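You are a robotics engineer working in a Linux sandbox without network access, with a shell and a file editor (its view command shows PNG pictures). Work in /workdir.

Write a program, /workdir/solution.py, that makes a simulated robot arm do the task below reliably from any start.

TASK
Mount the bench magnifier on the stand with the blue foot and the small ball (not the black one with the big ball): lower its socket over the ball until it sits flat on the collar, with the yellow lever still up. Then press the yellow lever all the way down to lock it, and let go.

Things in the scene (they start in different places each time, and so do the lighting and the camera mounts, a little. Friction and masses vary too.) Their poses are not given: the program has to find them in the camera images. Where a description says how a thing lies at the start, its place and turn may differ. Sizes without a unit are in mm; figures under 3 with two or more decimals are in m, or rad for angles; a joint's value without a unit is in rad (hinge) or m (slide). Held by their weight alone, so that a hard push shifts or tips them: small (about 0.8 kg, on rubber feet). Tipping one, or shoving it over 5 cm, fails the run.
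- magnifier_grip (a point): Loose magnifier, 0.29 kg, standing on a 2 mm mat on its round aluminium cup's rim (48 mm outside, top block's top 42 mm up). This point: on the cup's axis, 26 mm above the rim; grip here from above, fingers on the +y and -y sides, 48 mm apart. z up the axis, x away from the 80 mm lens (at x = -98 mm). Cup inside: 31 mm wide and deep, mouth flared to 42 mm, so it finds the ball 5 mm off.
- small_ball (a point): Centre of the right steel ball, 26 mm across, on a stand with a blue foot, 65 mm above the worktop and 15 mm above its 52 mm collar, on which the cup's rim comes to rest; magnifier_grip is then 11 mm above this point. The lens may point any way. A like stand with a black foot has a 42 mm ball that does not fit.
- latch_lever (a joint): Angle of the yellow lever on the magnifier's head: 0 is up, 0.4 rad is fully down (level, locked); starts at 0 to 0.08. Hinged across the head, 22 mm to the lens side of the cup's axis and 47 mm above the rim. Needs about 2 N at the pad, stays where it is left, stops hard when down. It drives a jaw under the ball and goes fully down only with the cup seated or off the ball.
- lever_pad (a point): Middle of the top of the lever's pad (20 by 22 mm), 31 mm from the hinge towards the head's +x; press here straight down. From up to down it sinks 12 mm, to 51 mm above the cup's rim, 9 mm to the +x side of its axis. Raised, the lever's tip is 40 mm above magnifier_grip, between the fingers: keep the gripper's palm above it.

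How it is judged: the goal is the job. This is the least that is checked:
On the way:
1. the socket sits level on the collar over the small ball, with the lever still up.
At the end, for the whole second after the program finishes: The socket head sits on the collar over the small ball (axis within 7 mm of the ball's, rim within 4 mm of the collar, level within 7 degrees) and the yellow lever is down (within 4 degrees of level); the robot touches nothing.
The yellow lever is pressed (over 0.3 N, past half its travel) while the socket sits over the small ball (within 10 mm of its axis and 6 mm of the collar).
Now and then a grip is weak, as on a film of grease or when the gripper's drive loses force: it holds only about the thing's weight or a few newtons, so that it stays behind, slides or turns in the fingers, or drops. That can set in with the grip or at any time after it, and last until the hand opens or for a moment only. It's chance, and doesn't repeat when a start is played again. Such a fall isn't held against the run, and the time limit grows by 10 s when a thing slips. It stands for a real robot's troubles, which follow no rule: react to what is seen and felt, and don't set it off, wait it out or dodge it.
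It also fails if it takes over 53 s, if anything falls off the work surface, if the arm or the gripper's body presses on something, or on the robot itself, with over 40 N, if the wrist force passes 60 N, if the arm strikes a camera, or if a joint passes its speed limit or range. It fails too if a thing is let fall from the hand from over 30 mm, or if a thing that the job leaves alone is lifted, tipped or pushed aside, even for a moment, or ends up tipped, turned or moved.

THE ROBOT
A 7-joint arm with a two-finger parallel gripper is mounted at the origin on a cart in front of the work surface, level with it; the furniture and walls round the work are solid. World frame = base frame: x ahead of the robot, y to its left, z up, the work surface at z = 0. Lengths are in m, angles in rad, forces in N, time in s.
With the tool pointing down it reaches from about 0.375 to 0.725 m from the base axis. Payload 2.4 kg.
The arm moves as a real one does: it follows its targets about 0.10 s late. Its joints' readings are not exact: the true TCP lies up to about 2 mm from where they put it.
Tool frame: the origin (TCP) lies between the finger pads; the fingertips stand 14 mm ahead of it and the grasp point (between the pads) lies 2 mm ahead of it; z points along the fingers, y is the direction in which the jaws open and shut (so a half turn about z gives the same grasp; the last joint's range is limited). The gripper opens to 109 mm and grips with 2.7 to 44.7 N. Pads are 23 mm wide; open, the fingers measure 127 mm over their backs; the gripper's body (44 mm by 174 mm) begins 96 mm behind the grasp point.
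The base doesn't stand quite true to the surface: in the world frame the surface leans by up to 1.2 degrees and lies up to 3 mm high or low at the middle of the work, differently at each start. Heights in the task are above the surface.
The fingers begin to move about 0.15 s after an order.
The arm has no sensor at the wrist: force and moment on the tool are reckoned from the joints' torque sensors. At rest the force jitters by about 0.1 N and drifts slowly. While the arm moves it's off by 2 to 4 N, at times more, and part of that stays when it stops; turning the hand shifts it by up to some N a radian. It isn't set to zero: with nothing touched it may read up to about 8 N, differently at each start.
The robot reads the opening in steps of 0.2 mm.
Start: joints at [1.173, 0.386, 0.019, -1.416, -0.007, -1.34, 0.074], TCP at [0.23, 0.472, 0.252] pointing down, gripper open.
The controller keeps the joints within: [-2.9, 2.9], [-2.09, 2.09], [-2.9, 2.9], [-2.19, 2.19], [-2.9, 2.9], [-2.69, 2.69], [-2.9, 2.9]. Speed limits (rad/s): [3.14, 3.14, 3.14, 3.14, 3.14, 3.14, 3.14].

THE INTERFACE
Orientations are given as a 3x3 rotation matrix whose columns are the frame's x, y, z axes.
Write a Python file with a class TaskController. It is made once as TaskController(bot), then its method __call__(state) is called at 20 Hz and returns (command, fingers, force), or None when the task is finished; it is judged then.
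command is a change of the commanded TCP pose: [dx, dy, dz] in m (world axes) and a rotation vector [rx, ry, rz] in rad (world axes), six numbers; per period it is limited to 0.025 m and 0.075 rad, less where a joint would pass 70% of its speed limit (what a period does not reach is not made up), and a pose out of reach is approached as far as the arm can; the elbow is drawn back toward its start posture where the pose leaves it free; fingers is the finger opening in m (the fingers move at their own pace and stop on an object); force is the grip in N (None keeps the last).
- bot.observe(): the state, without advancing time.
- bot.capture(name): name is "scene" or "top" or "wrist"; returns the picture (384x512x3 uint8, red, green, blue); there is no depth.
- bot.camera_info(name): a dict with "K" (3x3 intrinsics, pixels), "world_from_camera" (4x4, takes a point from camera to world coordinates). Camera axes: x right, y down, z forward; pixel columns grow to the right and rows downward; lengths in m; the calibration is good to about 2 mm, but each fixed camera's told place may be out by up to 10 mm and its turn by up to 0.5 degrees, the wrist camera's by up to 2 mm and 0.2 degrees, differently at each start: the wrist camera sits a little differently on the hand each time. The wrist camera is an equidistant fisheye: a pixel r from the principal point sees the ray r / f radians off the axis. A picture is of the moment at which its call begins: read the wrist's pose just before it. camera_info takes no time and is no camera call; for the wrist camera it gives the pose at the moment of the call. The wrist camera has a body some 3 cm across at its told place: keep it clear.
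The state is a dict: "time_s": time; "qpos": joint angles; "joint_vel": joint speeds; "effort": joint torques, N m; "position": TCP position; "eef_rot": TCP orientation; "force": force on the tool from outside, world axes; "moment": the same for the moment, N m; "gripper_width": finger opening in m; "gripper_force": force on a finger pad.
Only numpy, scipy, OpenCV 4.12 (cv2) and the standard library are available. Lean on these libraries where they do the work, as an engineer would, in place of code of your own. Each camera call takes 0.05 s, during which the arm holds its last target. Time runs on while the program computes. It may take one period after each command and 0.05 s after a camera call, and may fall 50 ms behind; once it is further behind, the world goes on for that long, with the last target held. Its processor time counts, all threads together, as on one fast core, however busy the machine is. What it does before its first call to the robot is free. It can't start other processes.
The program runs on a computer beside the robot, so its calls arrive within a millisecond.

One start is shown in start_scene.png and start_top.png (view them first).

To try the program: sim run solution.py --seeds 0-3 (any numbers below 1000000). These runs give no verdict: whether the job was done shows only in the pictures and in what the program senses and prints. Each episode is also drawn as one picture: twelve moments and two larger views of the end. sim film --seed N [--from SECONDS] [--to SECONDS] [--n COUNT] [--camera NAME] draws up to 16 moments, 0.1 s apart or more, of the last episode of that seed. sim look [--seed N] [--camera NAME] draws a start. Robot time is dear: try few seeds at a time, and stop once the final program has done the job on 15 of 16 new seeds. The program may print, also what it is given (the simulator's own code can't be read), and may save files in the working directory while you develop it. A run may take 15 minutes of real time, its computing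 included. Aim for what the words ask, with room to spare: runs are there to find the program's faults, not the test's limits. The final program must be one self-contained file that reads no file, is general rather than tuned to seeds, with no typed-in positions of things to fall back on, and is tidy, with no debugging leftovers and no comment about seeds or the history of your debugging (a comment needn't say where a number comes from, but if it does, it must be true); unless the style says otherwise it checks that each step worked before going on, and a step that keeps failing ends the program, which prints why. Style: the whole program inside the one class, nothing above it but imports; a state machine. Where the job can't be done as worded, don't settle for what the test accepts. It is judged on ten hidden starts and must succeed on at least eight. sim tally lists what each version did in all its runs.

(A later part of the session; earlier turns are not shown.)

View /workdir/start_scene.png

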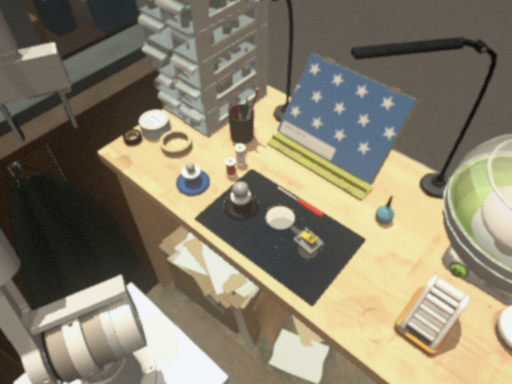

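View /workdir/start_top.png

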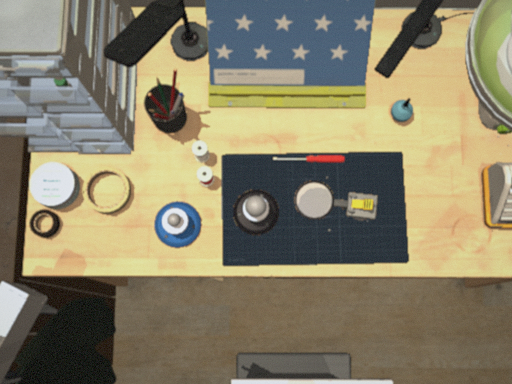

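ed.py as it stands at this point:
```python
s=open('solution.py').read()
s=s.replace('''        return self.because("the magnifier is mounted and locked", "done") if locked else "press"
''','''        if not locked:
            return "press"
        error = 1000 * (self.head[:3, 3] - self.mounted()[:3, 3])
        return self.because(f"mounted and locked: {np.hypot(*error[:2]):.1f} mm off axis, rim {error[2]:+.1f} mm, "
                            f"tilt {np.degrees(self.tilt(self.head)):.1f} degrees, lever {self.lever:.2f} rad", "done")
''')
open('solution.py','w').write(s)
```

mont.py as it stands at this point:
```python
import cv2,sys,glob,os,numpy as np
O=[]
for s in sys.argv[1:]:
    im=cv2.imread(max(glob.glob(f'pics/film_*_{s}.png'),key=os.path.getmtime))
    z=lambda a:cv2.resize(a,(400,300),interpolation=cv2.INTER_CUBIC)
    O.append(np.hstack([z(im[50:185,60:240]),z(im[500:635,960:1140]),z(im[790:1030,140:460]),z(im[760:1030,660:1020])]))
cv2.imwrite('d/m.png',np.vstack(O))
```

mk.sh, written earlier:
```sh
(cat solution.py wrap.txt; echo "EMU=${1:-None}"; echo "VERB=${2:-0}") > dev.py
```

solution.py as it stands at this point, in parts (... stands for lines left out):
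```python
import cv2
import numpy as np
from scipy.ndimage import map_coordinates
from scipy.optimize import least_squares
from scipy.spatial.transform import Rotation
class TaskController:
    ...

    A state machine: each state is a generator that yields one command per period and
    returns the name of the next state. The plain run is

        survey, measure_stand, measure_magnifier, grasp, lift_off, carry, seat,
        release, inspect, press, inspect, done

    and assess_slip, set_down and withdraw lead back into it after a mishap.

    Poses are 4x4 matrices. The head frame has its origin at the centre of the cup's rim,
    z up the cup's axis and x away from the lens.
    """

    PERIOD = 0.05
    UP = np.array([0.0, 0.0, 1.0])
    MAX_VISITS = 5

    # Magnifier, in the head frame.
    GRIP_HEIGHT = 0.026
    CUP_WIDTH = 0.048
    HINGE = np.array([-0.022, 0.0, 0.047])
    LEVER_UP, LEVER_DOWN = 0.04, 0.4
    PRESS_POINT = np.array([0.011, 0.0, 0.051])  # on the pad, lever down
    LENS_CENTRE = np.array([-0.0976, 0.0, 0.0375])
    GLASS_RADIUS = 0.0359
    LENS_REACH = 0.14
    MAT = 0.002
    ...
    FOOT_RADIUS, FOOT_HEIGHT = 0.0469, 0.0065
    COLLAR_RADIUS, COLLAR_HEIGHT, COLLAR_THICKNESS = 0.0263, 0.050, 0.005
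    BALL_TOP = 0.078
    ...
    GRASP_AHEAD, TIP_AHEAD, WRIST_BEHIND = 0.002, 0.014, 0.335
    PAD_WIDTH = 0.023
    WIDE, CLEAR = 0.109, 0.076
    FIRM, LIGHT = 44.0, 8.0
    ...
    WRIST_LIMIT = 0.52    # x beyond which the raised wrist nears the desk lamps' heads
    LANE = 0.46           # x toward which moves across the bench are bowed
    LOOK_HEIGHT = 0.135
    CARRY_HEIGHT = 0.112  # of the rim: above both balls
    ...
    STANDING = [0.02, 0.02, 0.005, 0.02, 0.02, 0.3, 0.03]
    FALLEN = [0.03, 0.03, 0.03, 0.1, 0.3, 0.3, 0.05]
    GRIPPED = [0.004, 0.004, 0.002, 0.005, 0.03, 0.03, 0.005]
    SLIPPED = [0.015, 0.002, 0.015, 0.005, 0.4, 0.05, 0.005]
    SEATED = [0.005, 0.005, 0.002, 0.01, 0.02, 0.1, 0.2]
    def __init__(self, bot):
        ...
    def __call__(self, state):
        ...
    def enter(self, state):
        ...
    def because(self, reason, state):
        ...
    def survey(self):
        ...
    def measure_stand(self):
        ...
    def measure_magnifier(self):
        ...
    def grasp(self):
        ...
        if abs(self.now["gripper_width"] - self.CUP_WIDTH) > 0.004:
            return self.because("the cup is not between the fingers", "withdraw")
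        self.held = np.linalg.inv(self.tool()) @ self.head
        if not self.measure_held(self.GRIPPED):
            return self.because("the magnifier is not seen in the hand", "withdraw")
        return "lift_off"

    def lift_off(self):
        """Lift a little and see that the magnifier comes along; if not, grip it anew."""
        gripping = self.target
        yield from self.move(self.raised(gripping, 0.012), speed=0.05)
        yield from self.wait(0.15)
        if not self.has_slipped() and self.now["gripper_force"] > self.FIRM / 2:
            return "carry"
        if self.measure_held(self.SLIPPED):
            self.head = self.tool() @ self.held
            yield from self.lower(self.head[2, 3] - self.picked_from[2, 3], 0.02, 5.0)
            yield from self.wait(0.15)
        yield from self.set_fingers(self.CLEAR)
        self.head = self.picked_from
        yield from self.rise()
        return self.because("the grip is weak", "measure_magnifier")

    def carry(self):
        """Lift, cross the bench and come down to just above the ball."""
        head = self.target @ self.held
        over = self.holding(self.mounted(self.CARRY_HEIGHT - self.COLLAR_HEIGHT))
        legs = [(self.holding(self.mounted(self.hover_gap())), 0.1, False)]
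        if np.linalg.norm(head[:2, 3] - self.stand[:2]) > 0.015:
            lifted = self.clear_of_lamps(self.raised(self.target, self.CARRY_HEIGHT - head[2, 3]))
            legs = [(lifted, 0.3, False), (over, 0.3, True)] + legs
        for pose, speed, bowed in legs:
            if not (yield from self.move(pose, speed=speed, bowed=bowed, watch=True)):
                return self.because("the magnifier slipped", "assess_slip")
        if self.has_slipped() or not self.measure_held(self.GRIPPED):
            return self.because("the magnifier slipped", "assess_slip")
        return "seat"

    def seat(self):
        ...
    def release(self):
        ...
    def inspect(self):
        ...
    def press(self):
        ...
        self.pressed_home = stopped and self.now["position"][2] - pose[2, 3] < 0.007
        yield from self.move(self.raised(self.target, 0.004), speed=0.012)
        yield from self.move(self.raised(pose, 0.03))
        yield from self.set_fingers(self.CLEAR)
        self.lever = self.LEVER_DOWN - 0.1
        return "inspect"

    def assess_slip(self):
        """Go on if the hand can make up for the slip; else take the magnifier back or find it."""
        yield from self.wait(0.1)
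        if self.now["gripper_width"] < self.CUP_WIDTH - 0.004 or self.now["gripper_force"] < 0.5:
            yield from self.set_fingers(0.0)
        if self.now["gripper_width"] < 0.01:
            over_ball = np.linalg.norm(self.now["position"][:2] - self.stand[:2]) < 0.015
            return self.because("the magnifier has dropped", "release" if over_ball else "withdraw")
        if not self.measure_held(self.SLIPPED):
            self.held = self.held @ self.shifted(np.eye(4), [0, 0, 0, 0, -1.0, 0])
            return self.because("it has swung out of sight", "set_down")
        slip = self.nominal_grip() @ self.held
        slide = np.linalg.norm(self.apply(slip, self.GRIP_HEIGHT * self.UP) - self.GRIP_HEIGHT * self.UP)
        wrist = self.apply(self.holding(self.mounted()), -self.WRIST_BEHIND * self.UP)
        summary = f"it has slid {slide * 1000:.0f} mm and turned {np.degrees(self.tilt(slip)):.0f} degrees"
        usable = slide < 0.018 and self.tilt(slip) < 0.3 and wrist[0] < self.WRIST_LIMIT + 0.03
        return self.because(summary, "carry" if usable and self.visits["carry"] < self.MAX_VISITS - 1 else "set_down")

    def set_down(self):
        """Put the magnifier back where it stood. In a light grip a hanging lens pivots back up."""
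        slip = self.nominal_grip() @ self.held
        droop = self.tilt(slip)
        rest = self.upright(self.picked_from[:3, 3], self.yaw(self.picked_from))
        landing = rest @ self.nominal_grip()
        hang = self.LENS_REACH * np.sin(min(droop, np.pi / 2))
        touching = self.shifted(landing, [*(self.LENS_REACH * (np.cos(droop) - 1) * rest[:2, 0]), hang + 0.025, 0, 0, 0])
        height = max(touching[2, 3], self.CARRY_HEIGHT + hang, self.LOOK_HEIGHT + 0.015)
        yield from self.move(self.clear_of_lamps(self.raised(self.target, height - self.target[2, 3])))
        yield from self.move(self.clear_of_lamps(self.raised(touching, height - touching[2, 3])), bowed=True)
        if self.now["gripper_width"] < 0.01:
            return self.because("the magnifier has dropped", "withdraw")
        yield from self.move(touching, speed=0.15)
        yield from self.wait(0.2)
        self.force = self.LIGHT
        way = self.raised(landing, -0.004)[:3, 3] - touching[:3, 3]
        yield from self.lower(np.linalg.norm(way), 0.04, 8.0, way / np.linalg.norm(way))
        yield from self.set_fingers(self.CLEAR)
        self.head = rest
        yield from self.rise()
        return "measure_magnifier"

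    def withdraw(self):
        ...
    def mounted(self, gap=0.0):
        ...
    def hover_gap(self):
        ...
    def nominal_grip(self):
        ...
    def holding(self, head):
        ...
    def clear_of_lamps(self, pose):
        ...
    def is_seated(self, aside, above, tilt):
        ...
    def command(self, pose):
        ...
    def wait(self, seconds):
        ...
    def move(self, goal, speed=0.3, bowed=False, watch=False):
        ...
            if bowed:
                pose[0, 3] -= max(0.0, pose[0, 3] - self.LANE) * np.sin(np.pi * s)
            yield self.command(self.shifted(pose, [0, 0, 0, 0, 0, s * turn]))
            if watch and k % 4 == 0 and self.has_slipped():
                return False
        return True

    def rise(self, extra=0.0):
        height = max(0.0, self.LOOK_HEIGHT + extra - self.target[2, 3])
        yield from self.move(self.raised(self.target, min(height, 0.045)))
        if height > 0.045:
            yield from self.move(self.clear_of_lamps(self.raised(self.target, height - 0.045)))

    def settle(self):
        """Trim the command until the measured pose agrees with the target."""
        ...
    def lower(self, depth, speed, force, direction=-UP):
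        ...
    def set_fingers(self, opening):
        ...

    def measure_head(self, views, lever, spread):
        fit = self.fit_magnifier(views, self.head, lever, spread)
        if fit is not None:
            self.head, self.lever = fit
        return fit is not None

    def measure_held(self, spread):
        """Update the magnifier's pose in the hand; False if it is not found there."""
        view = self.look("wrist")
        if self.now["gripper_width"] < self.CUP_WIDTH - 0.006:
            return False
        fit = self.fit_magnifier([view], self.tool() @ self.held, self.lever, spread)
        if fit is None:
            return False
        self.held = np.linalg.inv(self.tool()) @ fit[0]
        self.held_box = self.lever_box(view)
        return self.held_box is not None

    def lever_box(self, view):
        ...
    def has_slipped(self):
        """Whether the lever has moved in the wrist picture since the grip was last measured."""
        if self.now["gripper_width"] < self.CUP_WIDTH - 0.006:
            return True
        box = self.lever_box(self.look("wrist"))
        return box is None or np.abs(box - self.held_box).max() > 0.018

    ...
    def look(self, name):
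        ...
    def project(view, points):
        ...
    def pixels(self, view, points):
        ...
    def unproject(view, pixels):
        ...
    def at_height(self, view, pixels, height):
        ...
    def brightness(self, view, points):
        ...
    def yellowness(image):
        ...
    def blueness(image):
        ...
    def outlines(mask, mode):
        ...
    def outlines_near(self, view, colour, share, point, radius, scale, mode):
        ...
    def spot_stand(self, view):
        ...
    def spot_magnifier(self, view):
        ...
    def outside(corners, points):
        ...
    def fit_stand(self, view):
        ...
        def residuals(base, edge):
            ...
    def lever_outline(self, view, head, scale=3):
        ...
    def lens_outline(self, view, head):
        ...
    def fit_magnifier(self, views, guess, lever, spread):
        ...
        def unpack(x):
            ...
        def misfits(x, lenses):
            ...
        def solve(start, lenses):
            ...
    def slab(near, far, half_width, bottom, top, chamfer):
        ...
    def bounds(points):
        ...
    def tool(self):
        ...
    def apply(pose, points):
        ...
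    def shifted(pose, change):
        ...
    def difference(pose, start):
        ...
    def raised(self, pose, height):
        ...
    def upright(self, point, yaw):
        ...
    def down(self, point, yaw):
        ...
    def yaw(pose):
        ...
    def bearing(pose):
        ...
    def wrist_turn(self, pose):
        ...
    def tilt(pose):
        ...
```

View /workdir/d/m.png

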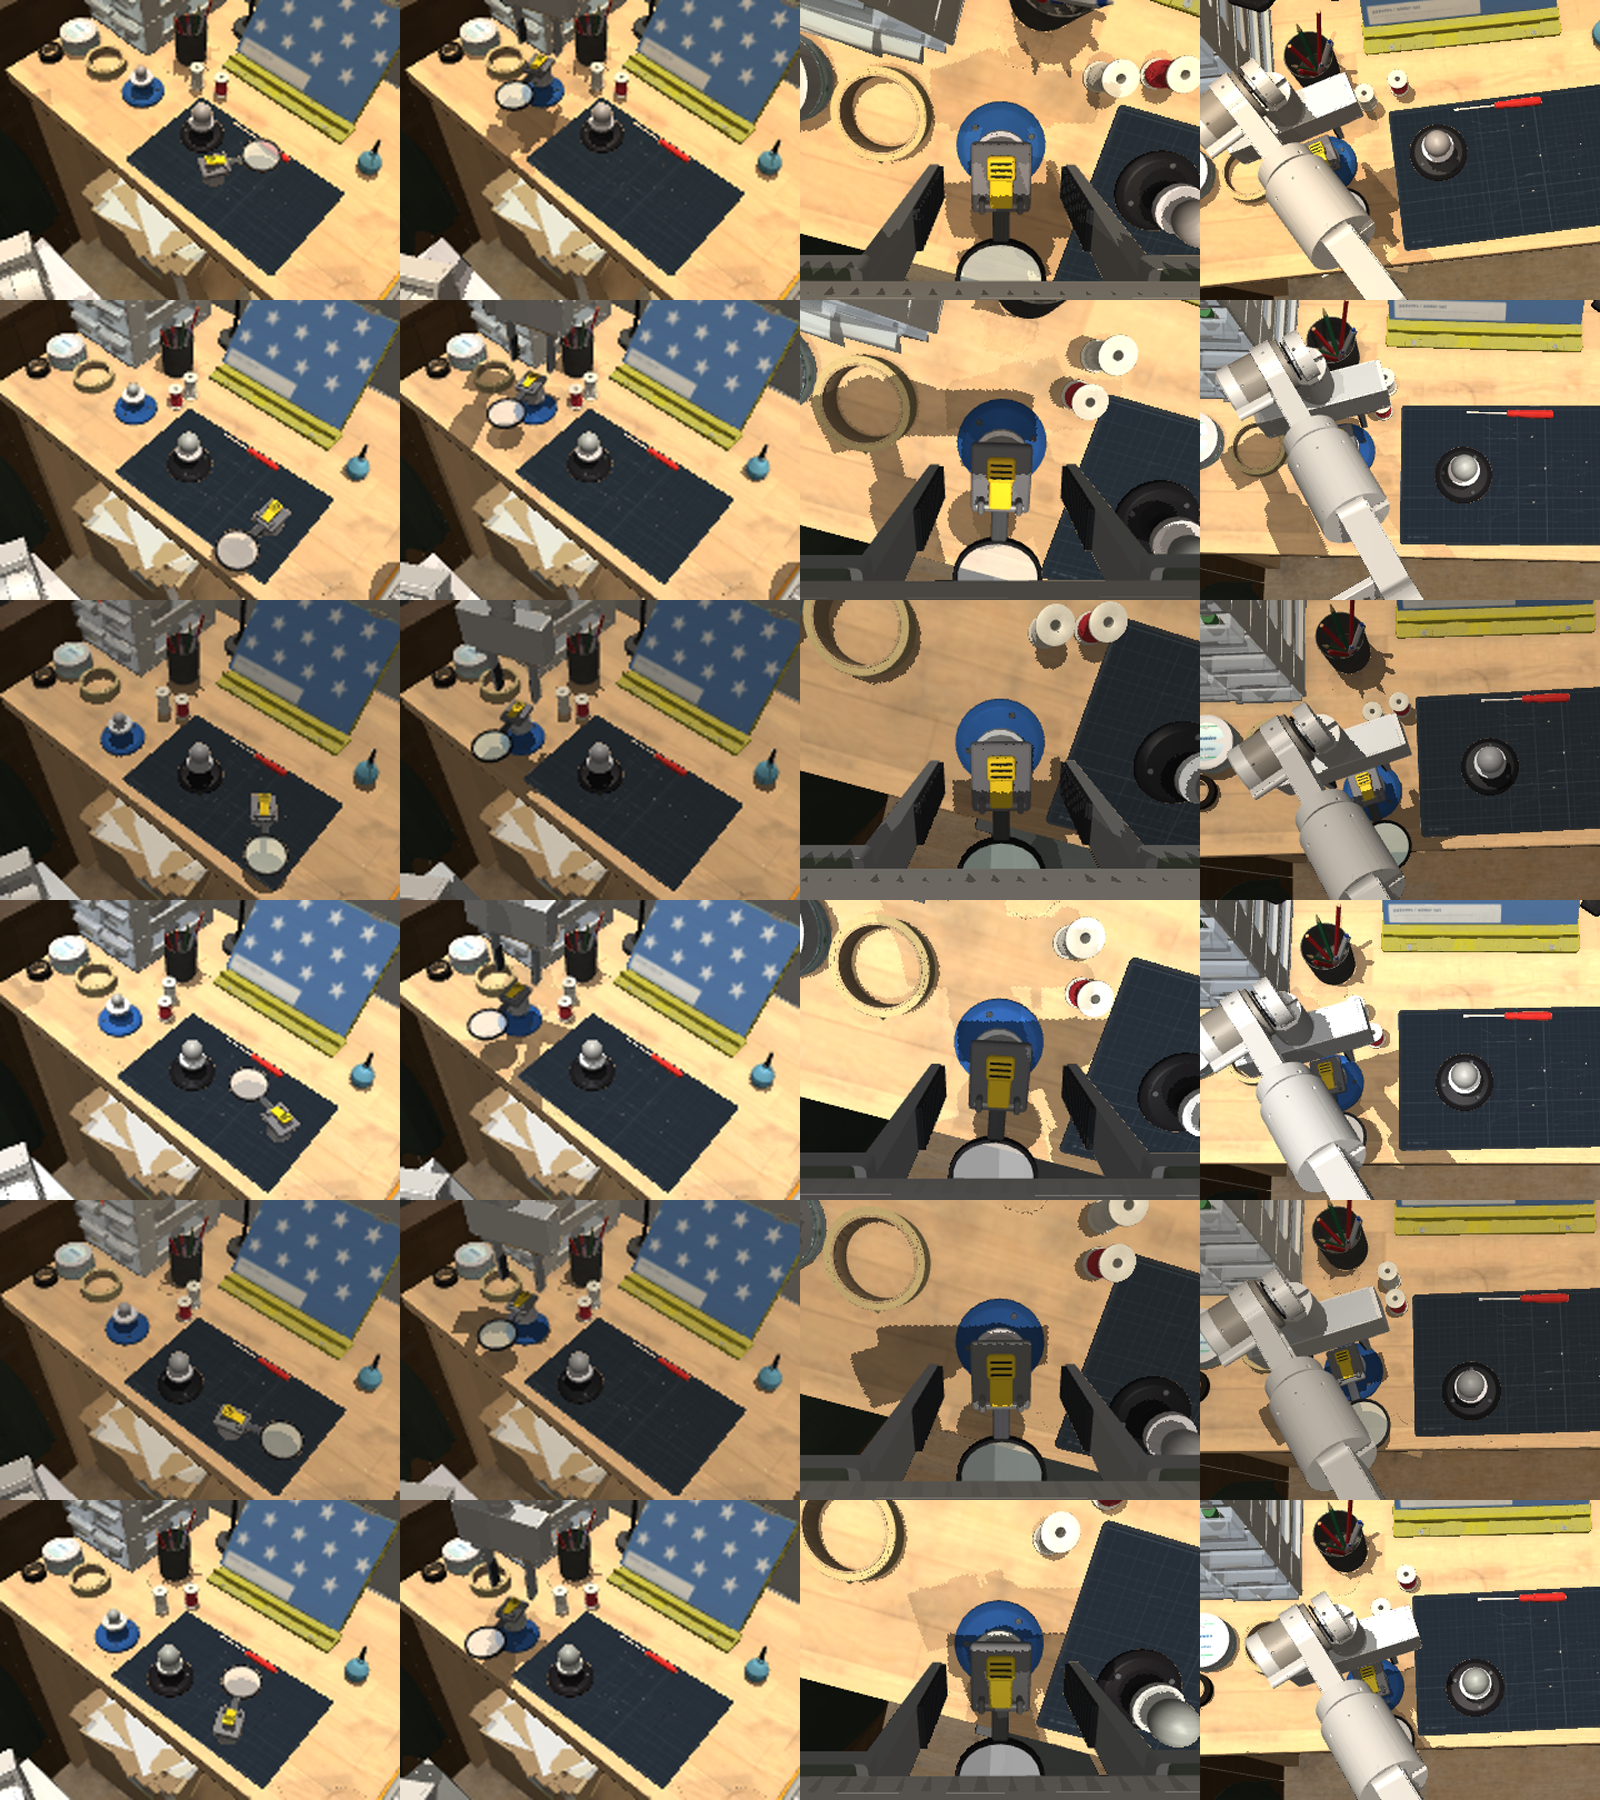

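```bash
cd /workdir; cat > ed.py <<'E'
s=open('solution.py').read()
a=s.index('    def lift_off(self)');b=s.index('    def carry(self)')
s=s[:a]+'''    def lift_off(self):
        """Lift a little and see that the magnifier comes along."""
        yield from self.move(self.raised(self.target, 0.012), speed=0.05)
        yield from self.wait(0.15)
        if self.has_slipped() or self.now["gripper_force"] < self.FIRM / 2:
            return self.because("the grip is weak", "assess_slip")
        return "carry"

'''+s[b:]
a=s.index('    def assess_slip(self)');b=s.index('    def set_down(self)')
s=s[:a]+'''    def assess_slip(self):
        """Go on if the hand can make up for the slip; else put the magnifier down or look for it."""
        yield from self.wait(0.1)
        if not self.holds_cup() or self.now["gripper_force"] < 0.5:
            yield from self.set_fingers(0.0)
        if self.now["gripper_width"] < 0.01:
            over_ball = np.linalg.norm(self.now["position"][:2] - self.stand[:2]) < 0.015
            return self.because("the magnifier has dropped", "release" if over_ball else "withdraw")
        if not self.measure_held(self.SLIPPED):
            if self.now["position"][2] - self.picked_from[2, 3] < 0.05 + self.HINGE[2] * (not self.holds_cup()):
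                return self.because("the magnifier has stayed on the bench", "withdraw")
            self.held = self.held @ self.shifted(np.eye(4), [0, 0, 0, 0, -1.0, 0])
            return self.because("its pose in the hand is lost", "set_down")
        head = self.tool() @ self.held
        slip = self.nominal_grip() @ self.held
        slide = np.linalg.norm(self.apply(slip, self.GRIP_HEIGHT * self.UP) - self.GRIP_HEIGHT * self.UP)
        summary = f"it has slid {slide * 1000:.0f} mm and turned {np.degrees(self.tilt(slip)):.0f} degrees"
        if np.linalg.norm(head[:2, 3] - self.picked_from[:2, 3]) < 0.02 and self.tilt(head) < 0.25:
            return self.because(summary, "put_back")
        wrist = self.apply(self.holding(self.mounted()), -self.WRIST_BEHIND * self.UP)
        usable = slide < 0.018 and self.tilt(slip) < 0.3 and wrist[0] < self.WRIST_LIMIT + 0.03
        return self.because(summary, "carry" if usable and self.visits["assess_slip"] < 4 else "set_down")

    def put_back(self):
        """Still over the spot it was picked from: lower the magnifier, let go and grip anew."""
        height = (self.tool() @ self.held)[2, 3] - self.picked_from[2, 3]
        if not (yield from self.lower(height - 0.01, 0.05, 6.0)):
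            yield from self.lower(min(height, 0.01), 0.02, 5.0)
        yield from self.wait(0.15)
        yield from self.set_fingers(self.CLEAR)
        self.head = self.picked_from
        yield from self.rise()
        return "measure_magnifier"

'''+s[b:]
s=s.replace('''            if self.now["position"][2] - self.picked_from[2, 3] < 0.05 + self.HINGE[2] * (not self.holds_cup()):
''','''            if self.now["position"][2] - self.picked_from[2, 3] < self.GRIP_HEIGHT + self.overhang() + 0.02:
''')
s=s.replace('''        landing = rest @ self.nominal_grip()
''','''        landing = self.raised(rest @ self.nominal_grip(), self.overhang())
''')
s=s.replace('''        if self.now["gripper_width"] < self.CUP_WIDTH - 0.006:
''','''        if not self.holds_cup():
''')
s=s.replace('''    def measure_held(self, spread):''','''    def holds_cup(self):
        return self.now["gripper_width"] > self.CUP_WIDTH - 0.006

    def overhang(self):
        """How much lower the magnifier hangs if the fingers have caught its lever instead of the cup."""
        return 0.0 if self.holds_cup() else 0.045

    def measure_held(self, spread):''')
s=s.replace("and assess_slip, set_down and withdraw lead","and assess_slip, put_back, set_down and withdraw lead")
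s=s.replace("    MAX_VISITS = 5","    MAX_VISITS = 6")
open('solution.py','w').write(s)
E
python3 ed.py; sh mk.sh "{6092:(.65,.05,.0485,44),8865:(0,9,.0485,44),8034:(.6,.25,.0485,44)}"; sim run dev.py --seeds 0,9,13 | grep -v '   fit\|seated'
```

```text
seed 0: ran (21.35 s)
  peaks (forces smoothed over 0.04 s; joint_speed as a share of its limit): {'wrist_N': 12.08, 'joint_speed': 0.27}
  printed:
    rec 6092
       stand [445.06 277.7    0.  ] [436.48 275.6    3.6 ] 0.025
    [20.0 s] inspect -> done: mounted and locked: 2.4 mm off axis, rim +1.1 mm, tilt 0.2 degrees, lever 0.45 rad
       weak [] q7 0.35
seed 9: ran (37.25 s)
  peaks (forces smoothed over 0.04 s; joint_speed as a share of its limit): {'wrist_N': 11.33, 'joint_speed': 0.22}
  printed:
    rec 8034
       stand [586.04 261.07   0.  ] [575.5  257.67  -5.91] 0.032
    [ 8.7 s] carry -> assess_slip: the magnifier slipped
    [ 9.3 s] assess_slip -> withdraw: the magnifier has dropped
       stand [575.5  257.67  -5.91] [575.43 257.72  -5.44] 0.024
    [35.9 s] inspect -> done: mounted and locked: 2.9 mm off axis, rim -1.4 mm, tilt 1.0 degrees, lever 0.50 rad
       weak [(8.55, 0), (8.6, 0), (8.65, 0), (8.7, 0), (8.8, 0), (8.85, 0), (8.9, 0), (8.95, 0)] q7 0.55
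seed 13: ran (31.0 s)
  peaks (forces smoothed over 0.04 s; joint_speed as a share of its limit): {'wrist_N': 10.11, 'joint_speed': 0.52}
  printed:
    rec 8865
       stand [537.93 272.88   0.  ] [528.21 265.75  -1.18] 0.02
    [ 8.9 s] lift_off -> assess_slip: the grip is weak
    [ 9.4 s] assess_slip -> put_back: it has slid 12 mm and turned 0 degrees
    [29.6 s] inspect -> done: mounted and locked: 2.8 mm off axis, rim +0.4 mm, tilt 0.8 degrees, lever 0.46 rad
       weak [(8.6, 0), (8.65, 0), (8.7, 0), (8.75, 0), (8.8, 0), (8.85, 0), (8.9, 0), (8.95, 0)] q7 2.01
seed 0 drawn, picture: /workdir/pics/film_37_0.png
seed 9 drawn, picture: /workdir/pics/film_37_9.png
seed 13 drawn, picture: /workdir/pics/film_37_13.png
3 run
```

```bash
cd /workdir; awk 'length>120{print FILENAME": "FNR": "length}' solution.py; for n in $(grep -oP '^    def \K\w+|^    \K[A-Z_]+(?=[ ,])' solution.py); do [ $(grep -c "\b$n\b" solution.py) -lt 2 ] && echo unused $n; done; sed -n 92,300p solution.py
```

```text
solution.py: 222: 121
solution.py: 294: 121
unused __init__
unused __call__
    def enter(self, state):
        self.visits[state] = self.visits.get(state, 0) + 1
        if self.visits[state] > self.MAX_VISITS:
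            state = self.because(f"giving up, '{state}' was tried {self.MAX_VISITS} times", "done")
        self.state = state
        if state != "done":
            self.steps = getattr(self, state)()

    def because(self, reason, state):
        print(f"[{self.now['time_s']:4.1f} s] {self.state} -> {state}: {reason}")
        return state

    # ------------------------------------------------------------------ states

    def survey(self):
        """Find the stand and the magnifier roughly in the top camera."""
        self.fingers = self.WIDE
        yield from self.wait(0.05)
        view = self.look("top")
        if not self.stand_measured:
            self.stand = self.spot_stand(view)
        if self.stand is None:
            return self.because("the blue stand is not seen", "survey")
        self.head = self.spot_magnifier(view)
        if self.head is None:
            return self.because("the magnifier is not seen standing upright", "survey")
        self.reversed = abs(self.wrist_turn(self.head)) > 2.65
        return "measure_stand"

    def measure_stand(self):
        """Look down on the stand, the hand turned as for mounting so that camera errors cancel."""
        pose = self.raised(self.mounted() @ self.nominal_grip(), 0.055)
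        if not self.reversed:
            pose[0, 3] -= 0.05
        if np.linalg.norm(self.head[:2, 3] - self.stand[:2]) < self.LENS_REACH:
            pose = self.clear_of_lamps(self.raised(pose, 0.04))
        yield from self.move(pose)
        yield from self.wait(0.25)
        stand = self.fit_stand(self.look("wrist"))
        if stand is not None:
            self.stand, self.stand_measured = stand, True
        if not self.stand_measured:
            return self.because("the stand's outline does not fit", "withdraw")
        return "measure_magnifier"

    def measure_magnifier(self):
        """Measure the magnifier from above, then again from just over the grip."""
        self.fingers = self.WIDE
        spot = self.apply(self.head, [-0.02 if self.reversed else -0.06, 0, 0])
        height = max(self.LOOK_HEIGHT, min(self.target[2, 3], self.LOOK_HEIGHT + 0.04))
        pose = self.down([*spot[:2], height], self.yaw(self.head @ self.nominal_grip()))
        yield from self.move(self.clear_of_lamps(pose), bowed=True)
        yield from self.wait(0.25)
        views = [self.look("wrist")]
        spread = self.STANDING if self.picked_from is None else self.FALLEN
        if not self.measure_head(views, self.LEVER_UP, spread):
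            return self.because("the magnifier's outline does not fit", "withdraw")
        if self.tilt(self.head) > 0.5:
            return self.because("giving up, the magnifier lies too far tipped to be gripped", "done")
        self.fingers = self.CLEAR
        yield from self.move(self.raised(self.head @ self.nominal_grip(), 0.05))
        yield from self.settle()
        views.append(self.look("wrist"))
        if not self.measure_head(views, self.LEVER_UP, spread):
            return self.because("the magnifier's outline does not fit", "withdraw")
        return "grasp"

    def grasp(self):
        """Close on the cup and measure how it sits in the hand."""
        self.picked_from = self.head
        self.force = self.FIRM
        yield from self.move(self.head @ self.nominal_grip(), speed=0.1)
        yield from self.settle()
        yield from self.set_fingers(0.0)
        if abs(self.now["gripper_width"] - self.CUP_WIDTH) > 0.004:
            return self.because("the cup is not between the fingers", "withdraw")
        self.held = np.linalg.inv(self.tool()) @ self.head
        if not self.measure_held(self.GRIPPED):
            return self.because("the magnifier is not seen in the hand", "withdraw")
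        return "lift_off"

    def lift_off(self):
        """Lift a little and see that the magnifier comes along."""
        yield from self.move(self.raised(self.target, 0.012), speed=0.05)
        yield from self.wait(0.15)
        if self.has_slipped() or self.now["gripper_force"] < self.FIRM / 2:
            return self.because("the grip is weak", "assess_slip")
        return "carry"

    def carry(self):
        """Lift, cross the bench and come down to just above the ball."""
        head = self.target @ self.held
        over = self.holding(self.mounted(self.CARRY_HEIGHT - self.COLLAR_HEIGHT))
        legs = [(self.holding(self.mounted(self.hover_gap())), 0.1, False)]
        if np.linalg.norm(head[:2, 3] - self.stand[:2]) > 0.015:
            lifted = self.clear_of_lamps(self.raised(self.target, self.CARRY_HEIGHT - head[2, 3]))
            legs = [(lifted, 0.3, False), (over, 0.3, True)] + legs
        for pose, speed, bowed in legs:
            if not (yield from self.move(pose, speed=speed, bowed=bowed, watch=True)):
                return self.because("the magnifier slipped", "assess_slip")
        if self.has_slipped() or not self.measure_held(self.GRIPPED):
            return self.because("the magnifier slipped", "assess_slip")
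        return "seat"

    def seat(self):
        """Lower the cup over the ball until the rim is felt on the collar."""
        gap = self.hover_gap()
        yield from self.move(self.holding(self.mounted(gap)))
        yield from self.settle()
        if self.has_slipped():
            return self.because("the magnifier slipped", "assess_slip")
        touched = ((yield from self.lower(gap - 0.006, 0.03, 6.0))
                   or (yield from self.lower(0.012, 0.008, 5.0)))
        if not self.measure_held(self.SLIPPED if self.has_slipped() else self.GRIPPED):
            return self.because("the magnifier is out of the hand", "release")
        self.head = self.tool() @ self.held
        if self.is_seated(0.008, 0.008, 0.2):
            return "release"
        return self.because("the cup stopped off the collar" if touched else "the collar was not felt", "set_down")

    def release(self):
        yield from self.set_fingers(self.CLEAR)
        self.head, self.lever, self.pressed_home = self.mounted(), self.LEVER_UP, False
        yield from self.move(self.raised(self.head @ self.nominal_grip(), 0.06), speed=0.15)
        return "inspect"

    def inspect(self):
        """With the hand clear, see whether the cup is seated and how the lever stands."""
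        yield from self.wait(0.2)
        if not self.measure_head([self.look("wrist")], self.lever, self.SEATED):
            return self.because("the magnifier is not seen on the stand", "inspect" if self.pressed_home else "withdraw")
        locked = self.pressed_home and self.lever > self.LEVER_DOWN - 0.03
        if not self.is_seated(0.0065, 0.005, 0.1):
            if locked:
                return self.because("giving up, the lever is down but the cup is not seen seated", "done")
            return self.because("the cup is not seated", "withdraw")
        if not locked:
            return "press"
        error = 1000 * (self.head[:3, 3] - self.mounted()[:3, 3])
        return self.because(f"mounted and locked: {np.hypot(*error[:2]):.1f} mm off axis, rim {error[2]:+.1f} mm, "
                            f"tilt {np.degrees(self.tilt(self.head)):.1f} degrees, lever {self.lever:.2f} rad", "done")

    def press(self):
        """Push the pad down with the shut fingertips until the hard stop is felt."""
        pose = self.upright(self.head[:3, 3], self.yaw(self.head)) @ self.nominal_grip()
        lowest_corner = self.PAD_WIDTH / 2 * abs(pose[2, 0]) * self.UP
        pose[:3, 3] = self.apply(self.head, self.PRESS_POINT) - self.TIP_AHEAD * pose[:3, 2] + lowest_corner
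        self.fingers = 0.0
        yield from self.move(self.raised(pose, 0.026), speed=0.1)
        yield from self.set_fingers(0.0)
        yield from self.settle()
        force = 6.0 + 2.0 * self.visits["press"]
        stopped = ((yield from self.lower(0.019, 0.02, force + 2.0))
                   or (yield from self.lower(0.014, 0.008, force)))
        self.pressed_home = stopped and self.now["position"][2] - pose[2, 3] < 0.007
        yield from self.move(self.raised(self.target, 0.004), speed=0.012)
        yield from self.move(self.raised(pose, 0.03))
        yield from self.set_fingers(self.CLEAR)
        self.lever = self.LEVER_DOWN - 0.1
        return "inspect"

    def assess_slip(self):
        """Go on if the hand can make up for the slip; else put the magnifier down or look for it."""
        yield from self.wait(0.1)
        if not self.holds_cup() or self.now["gripper_force"] < 0.5:
            yield from self.set_fingers(0.0)
        if self.now["gripper_width"] < 0.01:
            over_ball = np.linalg.norm(self.now["position"][:2] - self.stand[:2]) < 0.015
            return self.because("the magnifier has dropped", "release" if over_ball else "withdraw")
        if not self.measure_held(self.SLIPPED):
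            if self.now["position"][2] - self.picked_from[2, 3] < self.GRIP_HEIGHT + self.overhang() + 0.02:
                return self.because("the magnifier has stayed on the bench", "withdraw")
            self.held = self.held @ self.shifted(np.eye(4), [0, 0, 0, 0, -1.0, 0])
            return self.because("its pose in the hand is lost", "set_down")
        head = self.tool() @ self.held
        slip = self.nominal_grip() @ self.held
        slide = np.linalg.norm(self.apply(slip, self.GRIP_HEIGHT * self.UP) - self.GRIP_HEIGHT * self.UP)
        summary = f"it has slid {slide * 1000:.0f} mm and turned {np.degrees(self.tilt(slip)):.0f} degrees"
        if np.linalg.norm(head[:2, 3] - self.picked_from[:2, 3]) < 0.02 and self.tilt(head) < 0.25:
            return self.because(summary, "put_back")
        wrist = self.apply(self.holding(self.mounted()), -self.WRIST_BEHIND * self.UP)
        usable = slide < 0.018 and self.tilt(slip) < 0.3 and wrist[0] < self.WRIST_LIMIT + 0.03
        return self.because(summary, "carry" if usable and self.visits["assess_slip"] < 4 else "set_down")

    def put_back(self):
        """Still over the spot it was picked from: lower the magnifier, let go and grip anew."""
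        height = (self.tool() @ self.held)[2, 3] - self.picked_from[2, 3]
        if not (yield from self.lower(height - 0.01, 0.05, 6.0)):
            yield from self.lower(min(height, 0.01), 0.02, 5.0)
        yield from self.wait(0.15)
        yield from self.set_fingers(self.CLEAR)
        self.head = self.picked_from
        yield from self.rise()
        return "measure_magnifier"

    def set_down(self):
        """Put the magnifier back where it stood. In a light grip a hanging lens pivots back up."""
        slip = self.nominal_grip() @ self.held
        droop = self.tilt(slip)
        rest = self.upright(self.picked_from[:3, 3], self.yaw(self.picked_from))
        landing = self.raised(rest @ self.nominal_grip(), self.overhang())
        hang = self.LENS_REACH * np.sin(min(droop, np.pi / 2))
        touching = self.shifted(landing, [*(self.LENS_REACH * (np.cos(droop) - 1) * rest[:2, 0]), hang + 0.025, 0, 0, 0])
        height = max(touching[2, 3], self.CARRY_HEIGHT + hang, self.LOOK_HEIGHT + 0.015)
        yield from self.move(self.clear_of_lamps(self.raised(self.target, height - self.target[2, 3])))
        yield from self.move(self.clear_of_lamps(self.raised(touching, height - touching[2, 3])), bowed=True)
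        if self.now["gripper_width"] < 0.01:
            return self.because("the magnifier has dropped", "withdraw")
        yield from self.move(touching, speed=0.15)
```

```bash
cd /workdir; cat > ed.py <<'E'
s=open('solution.py').read()
s=s.replace('''            return self.because("the magnifier is not seen on the stand", "inspect" if self.pressed_home else "withdraw")
''','''            state = "inspect" if self.pressed_home else "withdraw"
            return self.because("the magnifier is not seen on the stand", state)
''')
s=s.replace('''        touching = self.shifted(landing, [*(self.LENS_REACH * (np.cos(droop) - 1) * rest[:2, 0]), hang + 0.025, 0, 0, 0])
''','''        toward_lens = self.LENS_REACH * (np.cos(droop) - 1) * rest[:2, 0]
        touching = self.shifted(landing, [*toward_lens, hang + 0.025, 0, 0, 0])
''')
s=s.replace('''    def release(self):
''','''    def release(self):
        """Let go and rise clear of the lever."""
''')
s=s.replace('''    def rise(self, extra=0.0):
''','''    def rise(self, extra=0.0):
        """Go up to the looking height, at first straight so that the fingers clear the head."""
''')
open('solution.py','w').write(s)
E
python3 ed.py; sim run solution.py --seeds 200-207 | grep -v 'drawn\|printed'
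```

```text
seed 200: ran (24.15 s)
  peaks (forces smoothed over 0.04 s; joint_speed as a share of its limit): {'wrist_N': 11.77, 'joint_speed': 0.28}
    [22.8 s] inspect -> done: mounted and locked: 4.6 mm off axis, rim -1.2 mm, tilt 0.5 degrees, lever 0.45 rad
seed 201: ran (22.95 s)
  peaks (forces smoothed over 0.04 s; joint_speed as a share of its limit): {'wrist_N': 10.29, 'joint_speed': 0.22}
    [21.6 s] inspect -> done: mounted and locked: 4.0 mm off axis, rim -0.4 mm, tilt 0.3 degrees, lever 0.45 rad
seed 202: ran (22.3 s)
  peaks (forces smoothed over 0.04 s; joint_speed as a share of its limit): {'wrist_N': 12.75, 'joint_speed': 0.42}
    [20.9 s] inspect -> done: mounted and locked: 2.6 mm off axis, rim +0.7 mm, tilt 0.3 degrees, lever 0.43 rad
seed 203: ran (22.85 s)
  peaks (forces smoothed over 0.04 s; joint_speed as a share of its limit): {'wrist_N': 11.12, 'joint_speed': 0.43}
    [21.5 s] inspect -> done: mounted and locked: 3.2 mm off axis, rim +1.2 mm, tilt 0.2 degrees, lever 0.43 rad
seed 204: ran (23.35 s)
  peaks (forces smoothed over 0.04 s; joint_speed as a share of its limit): {'wrist_N': 11.54, 'joint_speed': 0.18}
    [22.0 s] inspect -> done: mounted and locked: 4.1 mm off axis, rim -1.3 mm, tilt 0.3 degrees, lever 0.45 rad
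seed 205: ran (23.6 s)
  peaks (forces smoothed over 0.04 s; joint_speed as a share of its limit): {'wrist_N': 11.93, 'joint_speed': 0.42}
    [22.2 s] inspect -> done: mounted and locked: 3.3 mm off axis, rim +0.1 mm, tilt 0.2 degrees, lever 0.44 rad
seed 206: ran (20.8 s)
  peaks (forces smoothed over 0.04 s; joint_speed as a share of its limit): {'wrist_N': 8.69, 'joint_speed': 0.33}
    [19.4 s] inspect -> done: mounted and locked: 4.4 mm off axis, rim -0.1 mm, tilt 0.2 degrees, lever 0.42 rad
seed 207: ran (27.65 s)
  peaks (forces smoothed over 0.04 s; joint_speed as a share of its limit): {'wrist_N': 11.77, 'joint_speed': 0.42}
    [26.3 s] inspect -> done: mounted and locked: 1.9 mm off axis, rim +1.6 mm, tilt 0.0 degrees, lever 0.45 rad
8 run
```

```bash
cd /workdir; python3 mont.py 200 201 202 203 204 205 206 207; python3 -c "
import cv2;cv2.imwrite('d/m1.png',cv2.resize(cv2.imread('d/m.png'),None,fx=.8,fy=.8,interpolation=cv2.INTER_AREA))"; sim run solution.py --seeds 208-215 | grep -v 'drawn\|printed'
```

View /workdir/d/m1.png

```text
seed 208: ran (23.55 s)
  peaks (forces smoothed over 0.04 s; joint_speed as a share of its limit): {'wrist_N': 12.14, 'joint_speed': 0.22}
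    [22.2 s] inspect -> done: mounted and locked: 2.5 mm off axis, rim +2.1 mm, tilt 0.4 degrees, lever 0.44 rad
seed 209: ran (23.35 s)
  peaks (forces smoothed over 0.04 s; joint_speed as a share of its limit): {'wrist_N': 11.19, 'joint_speed': 0.37}
    [22.0 s] inspect -> done: mounted and locked: 1.5 mm off axis, rim +1.9 mm, tilt 0.5 degrees, lever 0.44 rad
seed 210: ran (24.9 s)
  peaks (forces smoothed over 0.04 s; joint_speed as a share of its limit): {'wrist_N': 10.66, 'joint_speed': 0.28}
    [23.6 s] inspect -> done: mounted and locked: 2.4 mm off axis, rim +1.3 mm, tilt 0.5 degrees, lever 0.43 rad
seed 211: ran (27.3 s)
  peaks (forces smoothed over 0.04 s; joint_speed as a share of its limit): {'wrist_N': 10.31, 'joint_speed': 0.4}
    [25.9 s] inspect -> done: mounted and locked: 2.6 mm off axis, rim +1.8 mm, tilt 0.9 degrees, lever 0.46 rad
seed 212: ran (21.85 s)
  peaks (forces smoothed over 0.04 s; joint_speed as a share of its limit): {'wrist_N': 10.35, 'joint_speed': 0.31}
    [20.5 s] inspect -> done: mounted and locked: 3.3 mm off axis, rim +0.6 mm, tilt 0.2 degrees, lever 0.45 rad
seed 213: ran (25.15 s)
  peaks (forces smoothed over 0.04 s; joint_speed as a share of its limit): {'wrist_N': 10.86, 'joint_speed': 0.44}
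    [23.8 s] inspect -> done: mounted and locked: 4.3 mm off axis, rim -0.8 mm, tilt 0.2 degrees, lever 0.45 rad
seed 214: ran (23.45 s)
  peaks (forces smoothed over 0.04 s; joint_speed as a share of its limit): {'wrist_N': 10.79, 'joint_speed': 0.47}
    [22.1 s] inspect -> done: mounted and locked: 4.3 mm off axis, rim -0.3 mm, tilt 0.4 degrees, lever 0.46 rad
seed 215: ran (23.25 s)
  peaks (forces smoothed over 0.04 s; joint_speed as a share of its limit): {'wrist_N': 9.61, 'joint_speed': 0.2}
    [21.9 s] inspect -> done: mounted and locked: 2.6 mm off axis, rim -0.1 mm, tilt 1.5 degrees, lever 0.44 rad
8 run
```

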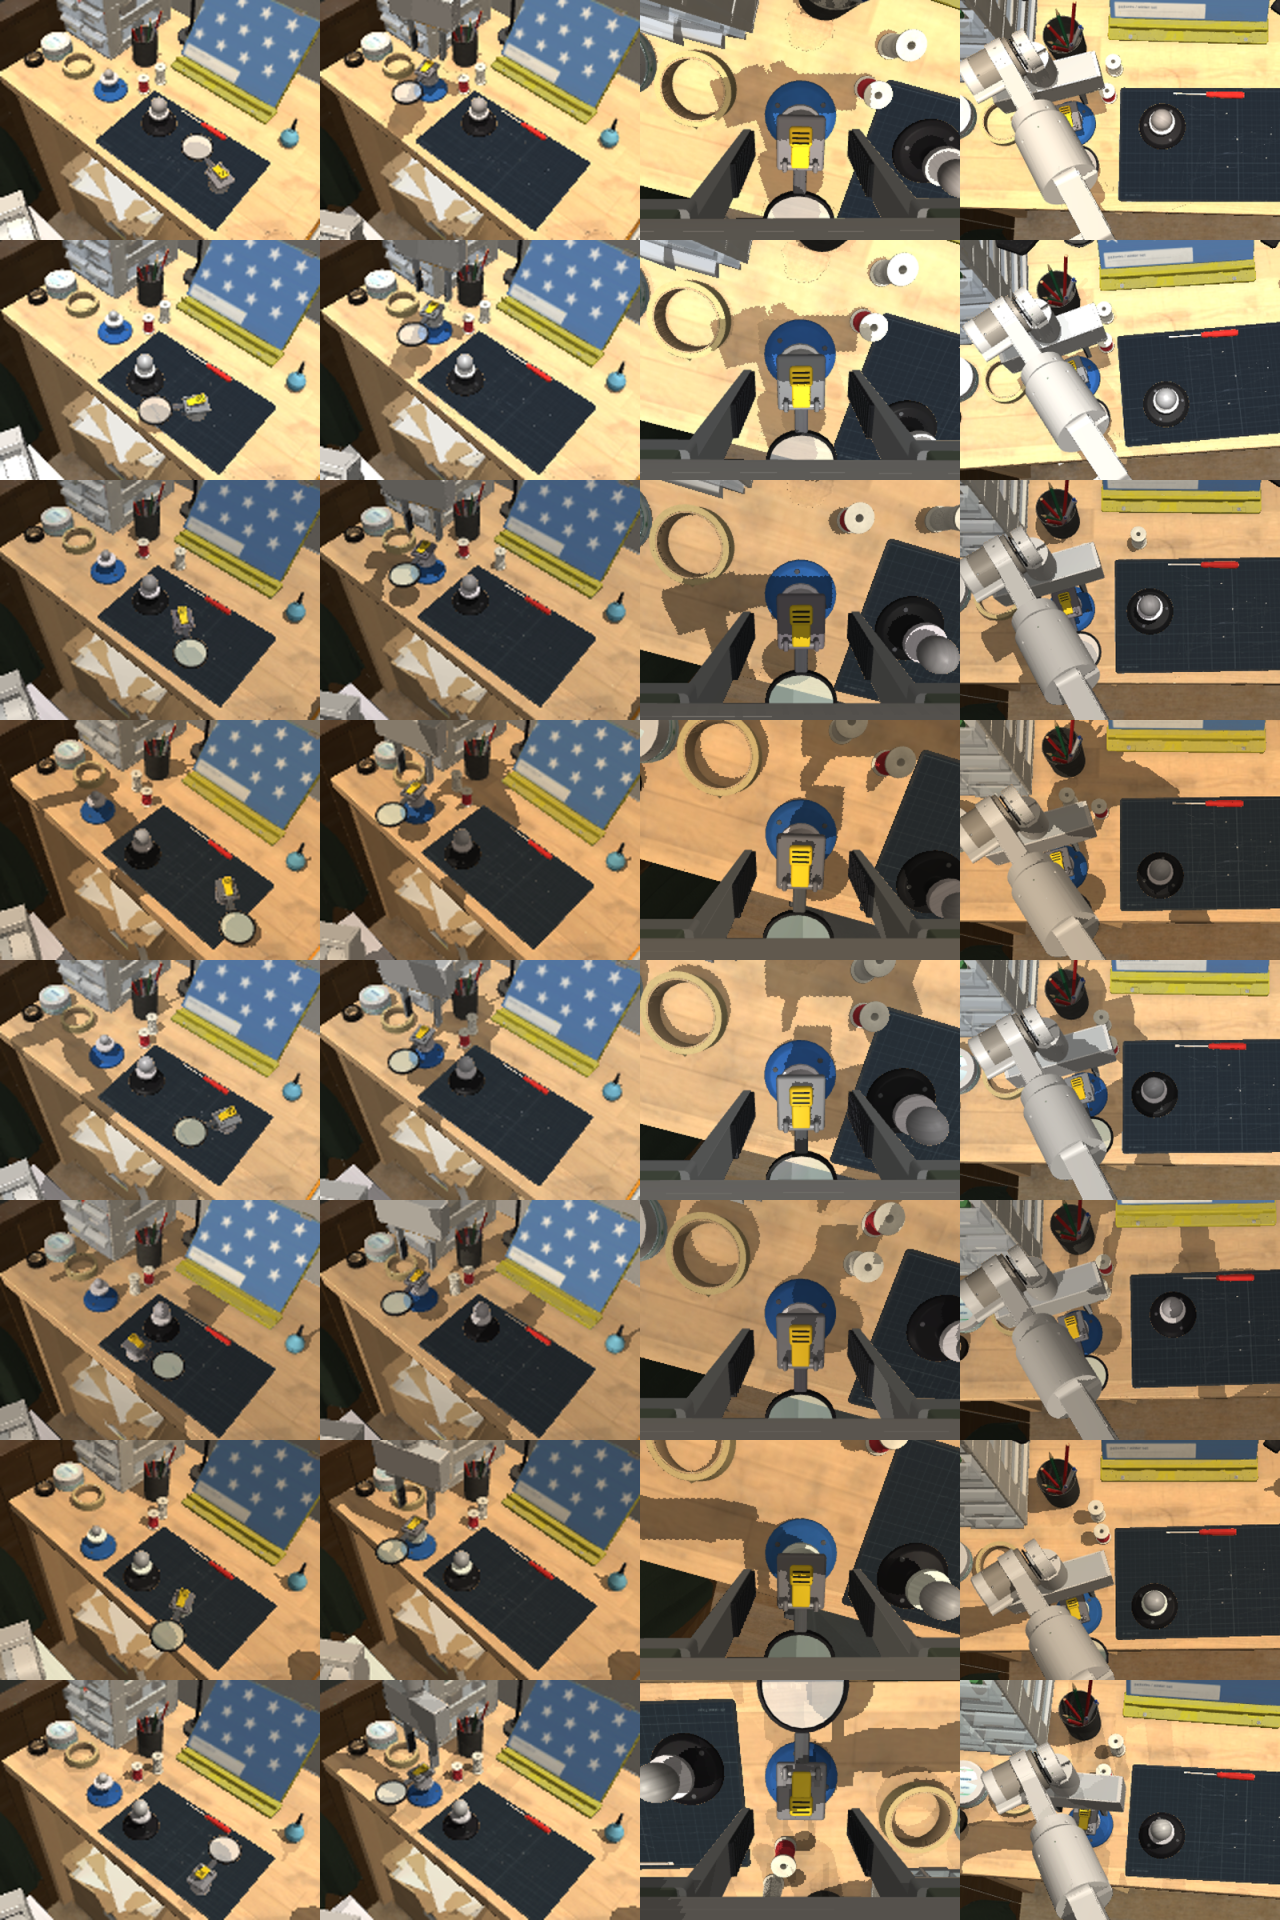

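```bash
cd /workdir; python3 mont.py 208 209 210 211 212 213 214 215; python3 -c "
import cv2;cv2.imwrite('d/m1.png',cv2.resize(cv2.imread('d/m.png'),None,fx=.8,fy=.8,interpolation=cv2.INTER_AREA))"; sim tally; grep -n -i 'seed\|open(\|debug' solution.py; wc -l solution.py
```

View /workdir/d/m1.png

```text
versions 1-1: 1 runs
version 2, probe.py: 1 runs, on seeds 0; peak wrist force 1 N, highest fall 0 mm, largest shift of a thing to be left alone 0 mm
version 3, dev.py: 2 runs, on seeds 0,6; peak wrist force 9 N, highest fall 0 mm, largest shift of a thing to be left alone 0 mm
version 4, probe.py: 4 runs, on seeds 3,9,12-13; peak wrist force 0 N, highest fall 0 mm, largest shift of a thing to be left alone 0 mm
version 5, probe.py: 2 runs, on seeds 3,12; peak wrist force 0 N, highest fall 0 mm, largest shift of a thing to be left alone 0 mm
version 6, dev.py: 5 runs, on seeds 0,5,9,12-13; peak wrist force 37 N, highest fall 0 mm, largest shift of a thing to be left alone 0 mm
version 7, dev.py: 3 runs, on seeds 0,9,13; peak wrist force 11 N, highest fall 0 mm, largest shift of a thing to be left alone 0 mm
version 8, dev.py: 4 runs, on seeds 0,9,12-13; peak wrist force 10 N, highest fall 754 mm, largest shift of a thing to be left alone 0 mm
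version 9, dev.py: 3 runs, on seeds 0,5,13; peak wrist force 12 N, highest fall 0 mm, largest shift of a thing to be left alone 0 mm
version 10, dev.py: 3 runs, on seeds 0,9,12; peak wrist force 12 N, highest fall 0 mm, largest shift of a thing to be left alone 0 mm
version 11, solution.py: 6 runs, on seeds 100-105; peak wrist force 13 N, highest fall 0 mm, largest shift of a thing to be left alone 0 mm
version 12, dev.py: 3 runs, on seeds 0,9,13; peak wrist force 12 N, highest fall 0 mm, largest shift of a thing to be left alone 0 mm
version 13, solution.py as it stands: 16 runs, on seeds 200-215; peak wrist force 13 N, highest fall 0 mm, largest shift of a thing to be left alone 0 mm
727 solution.py
```

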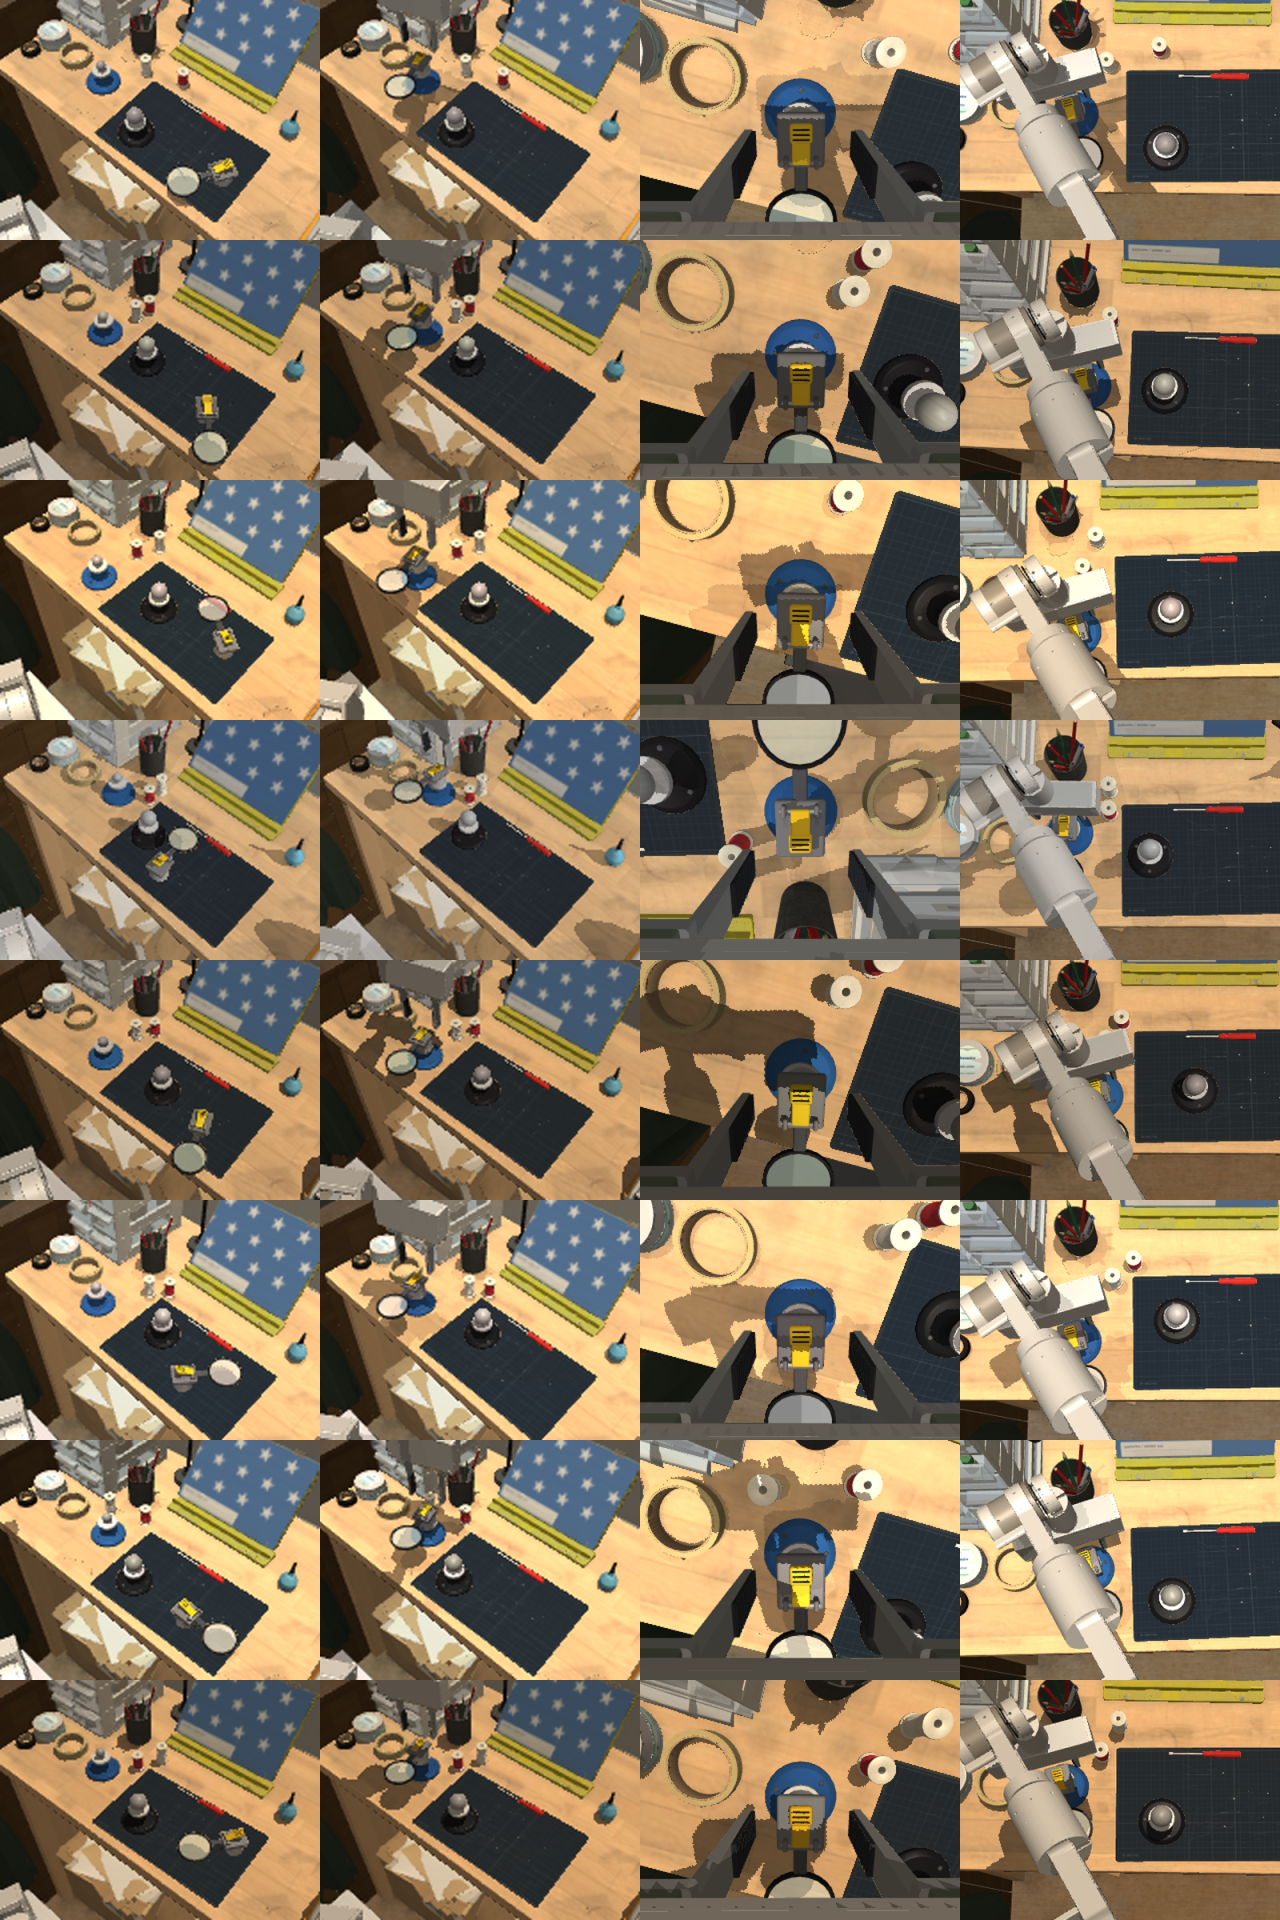

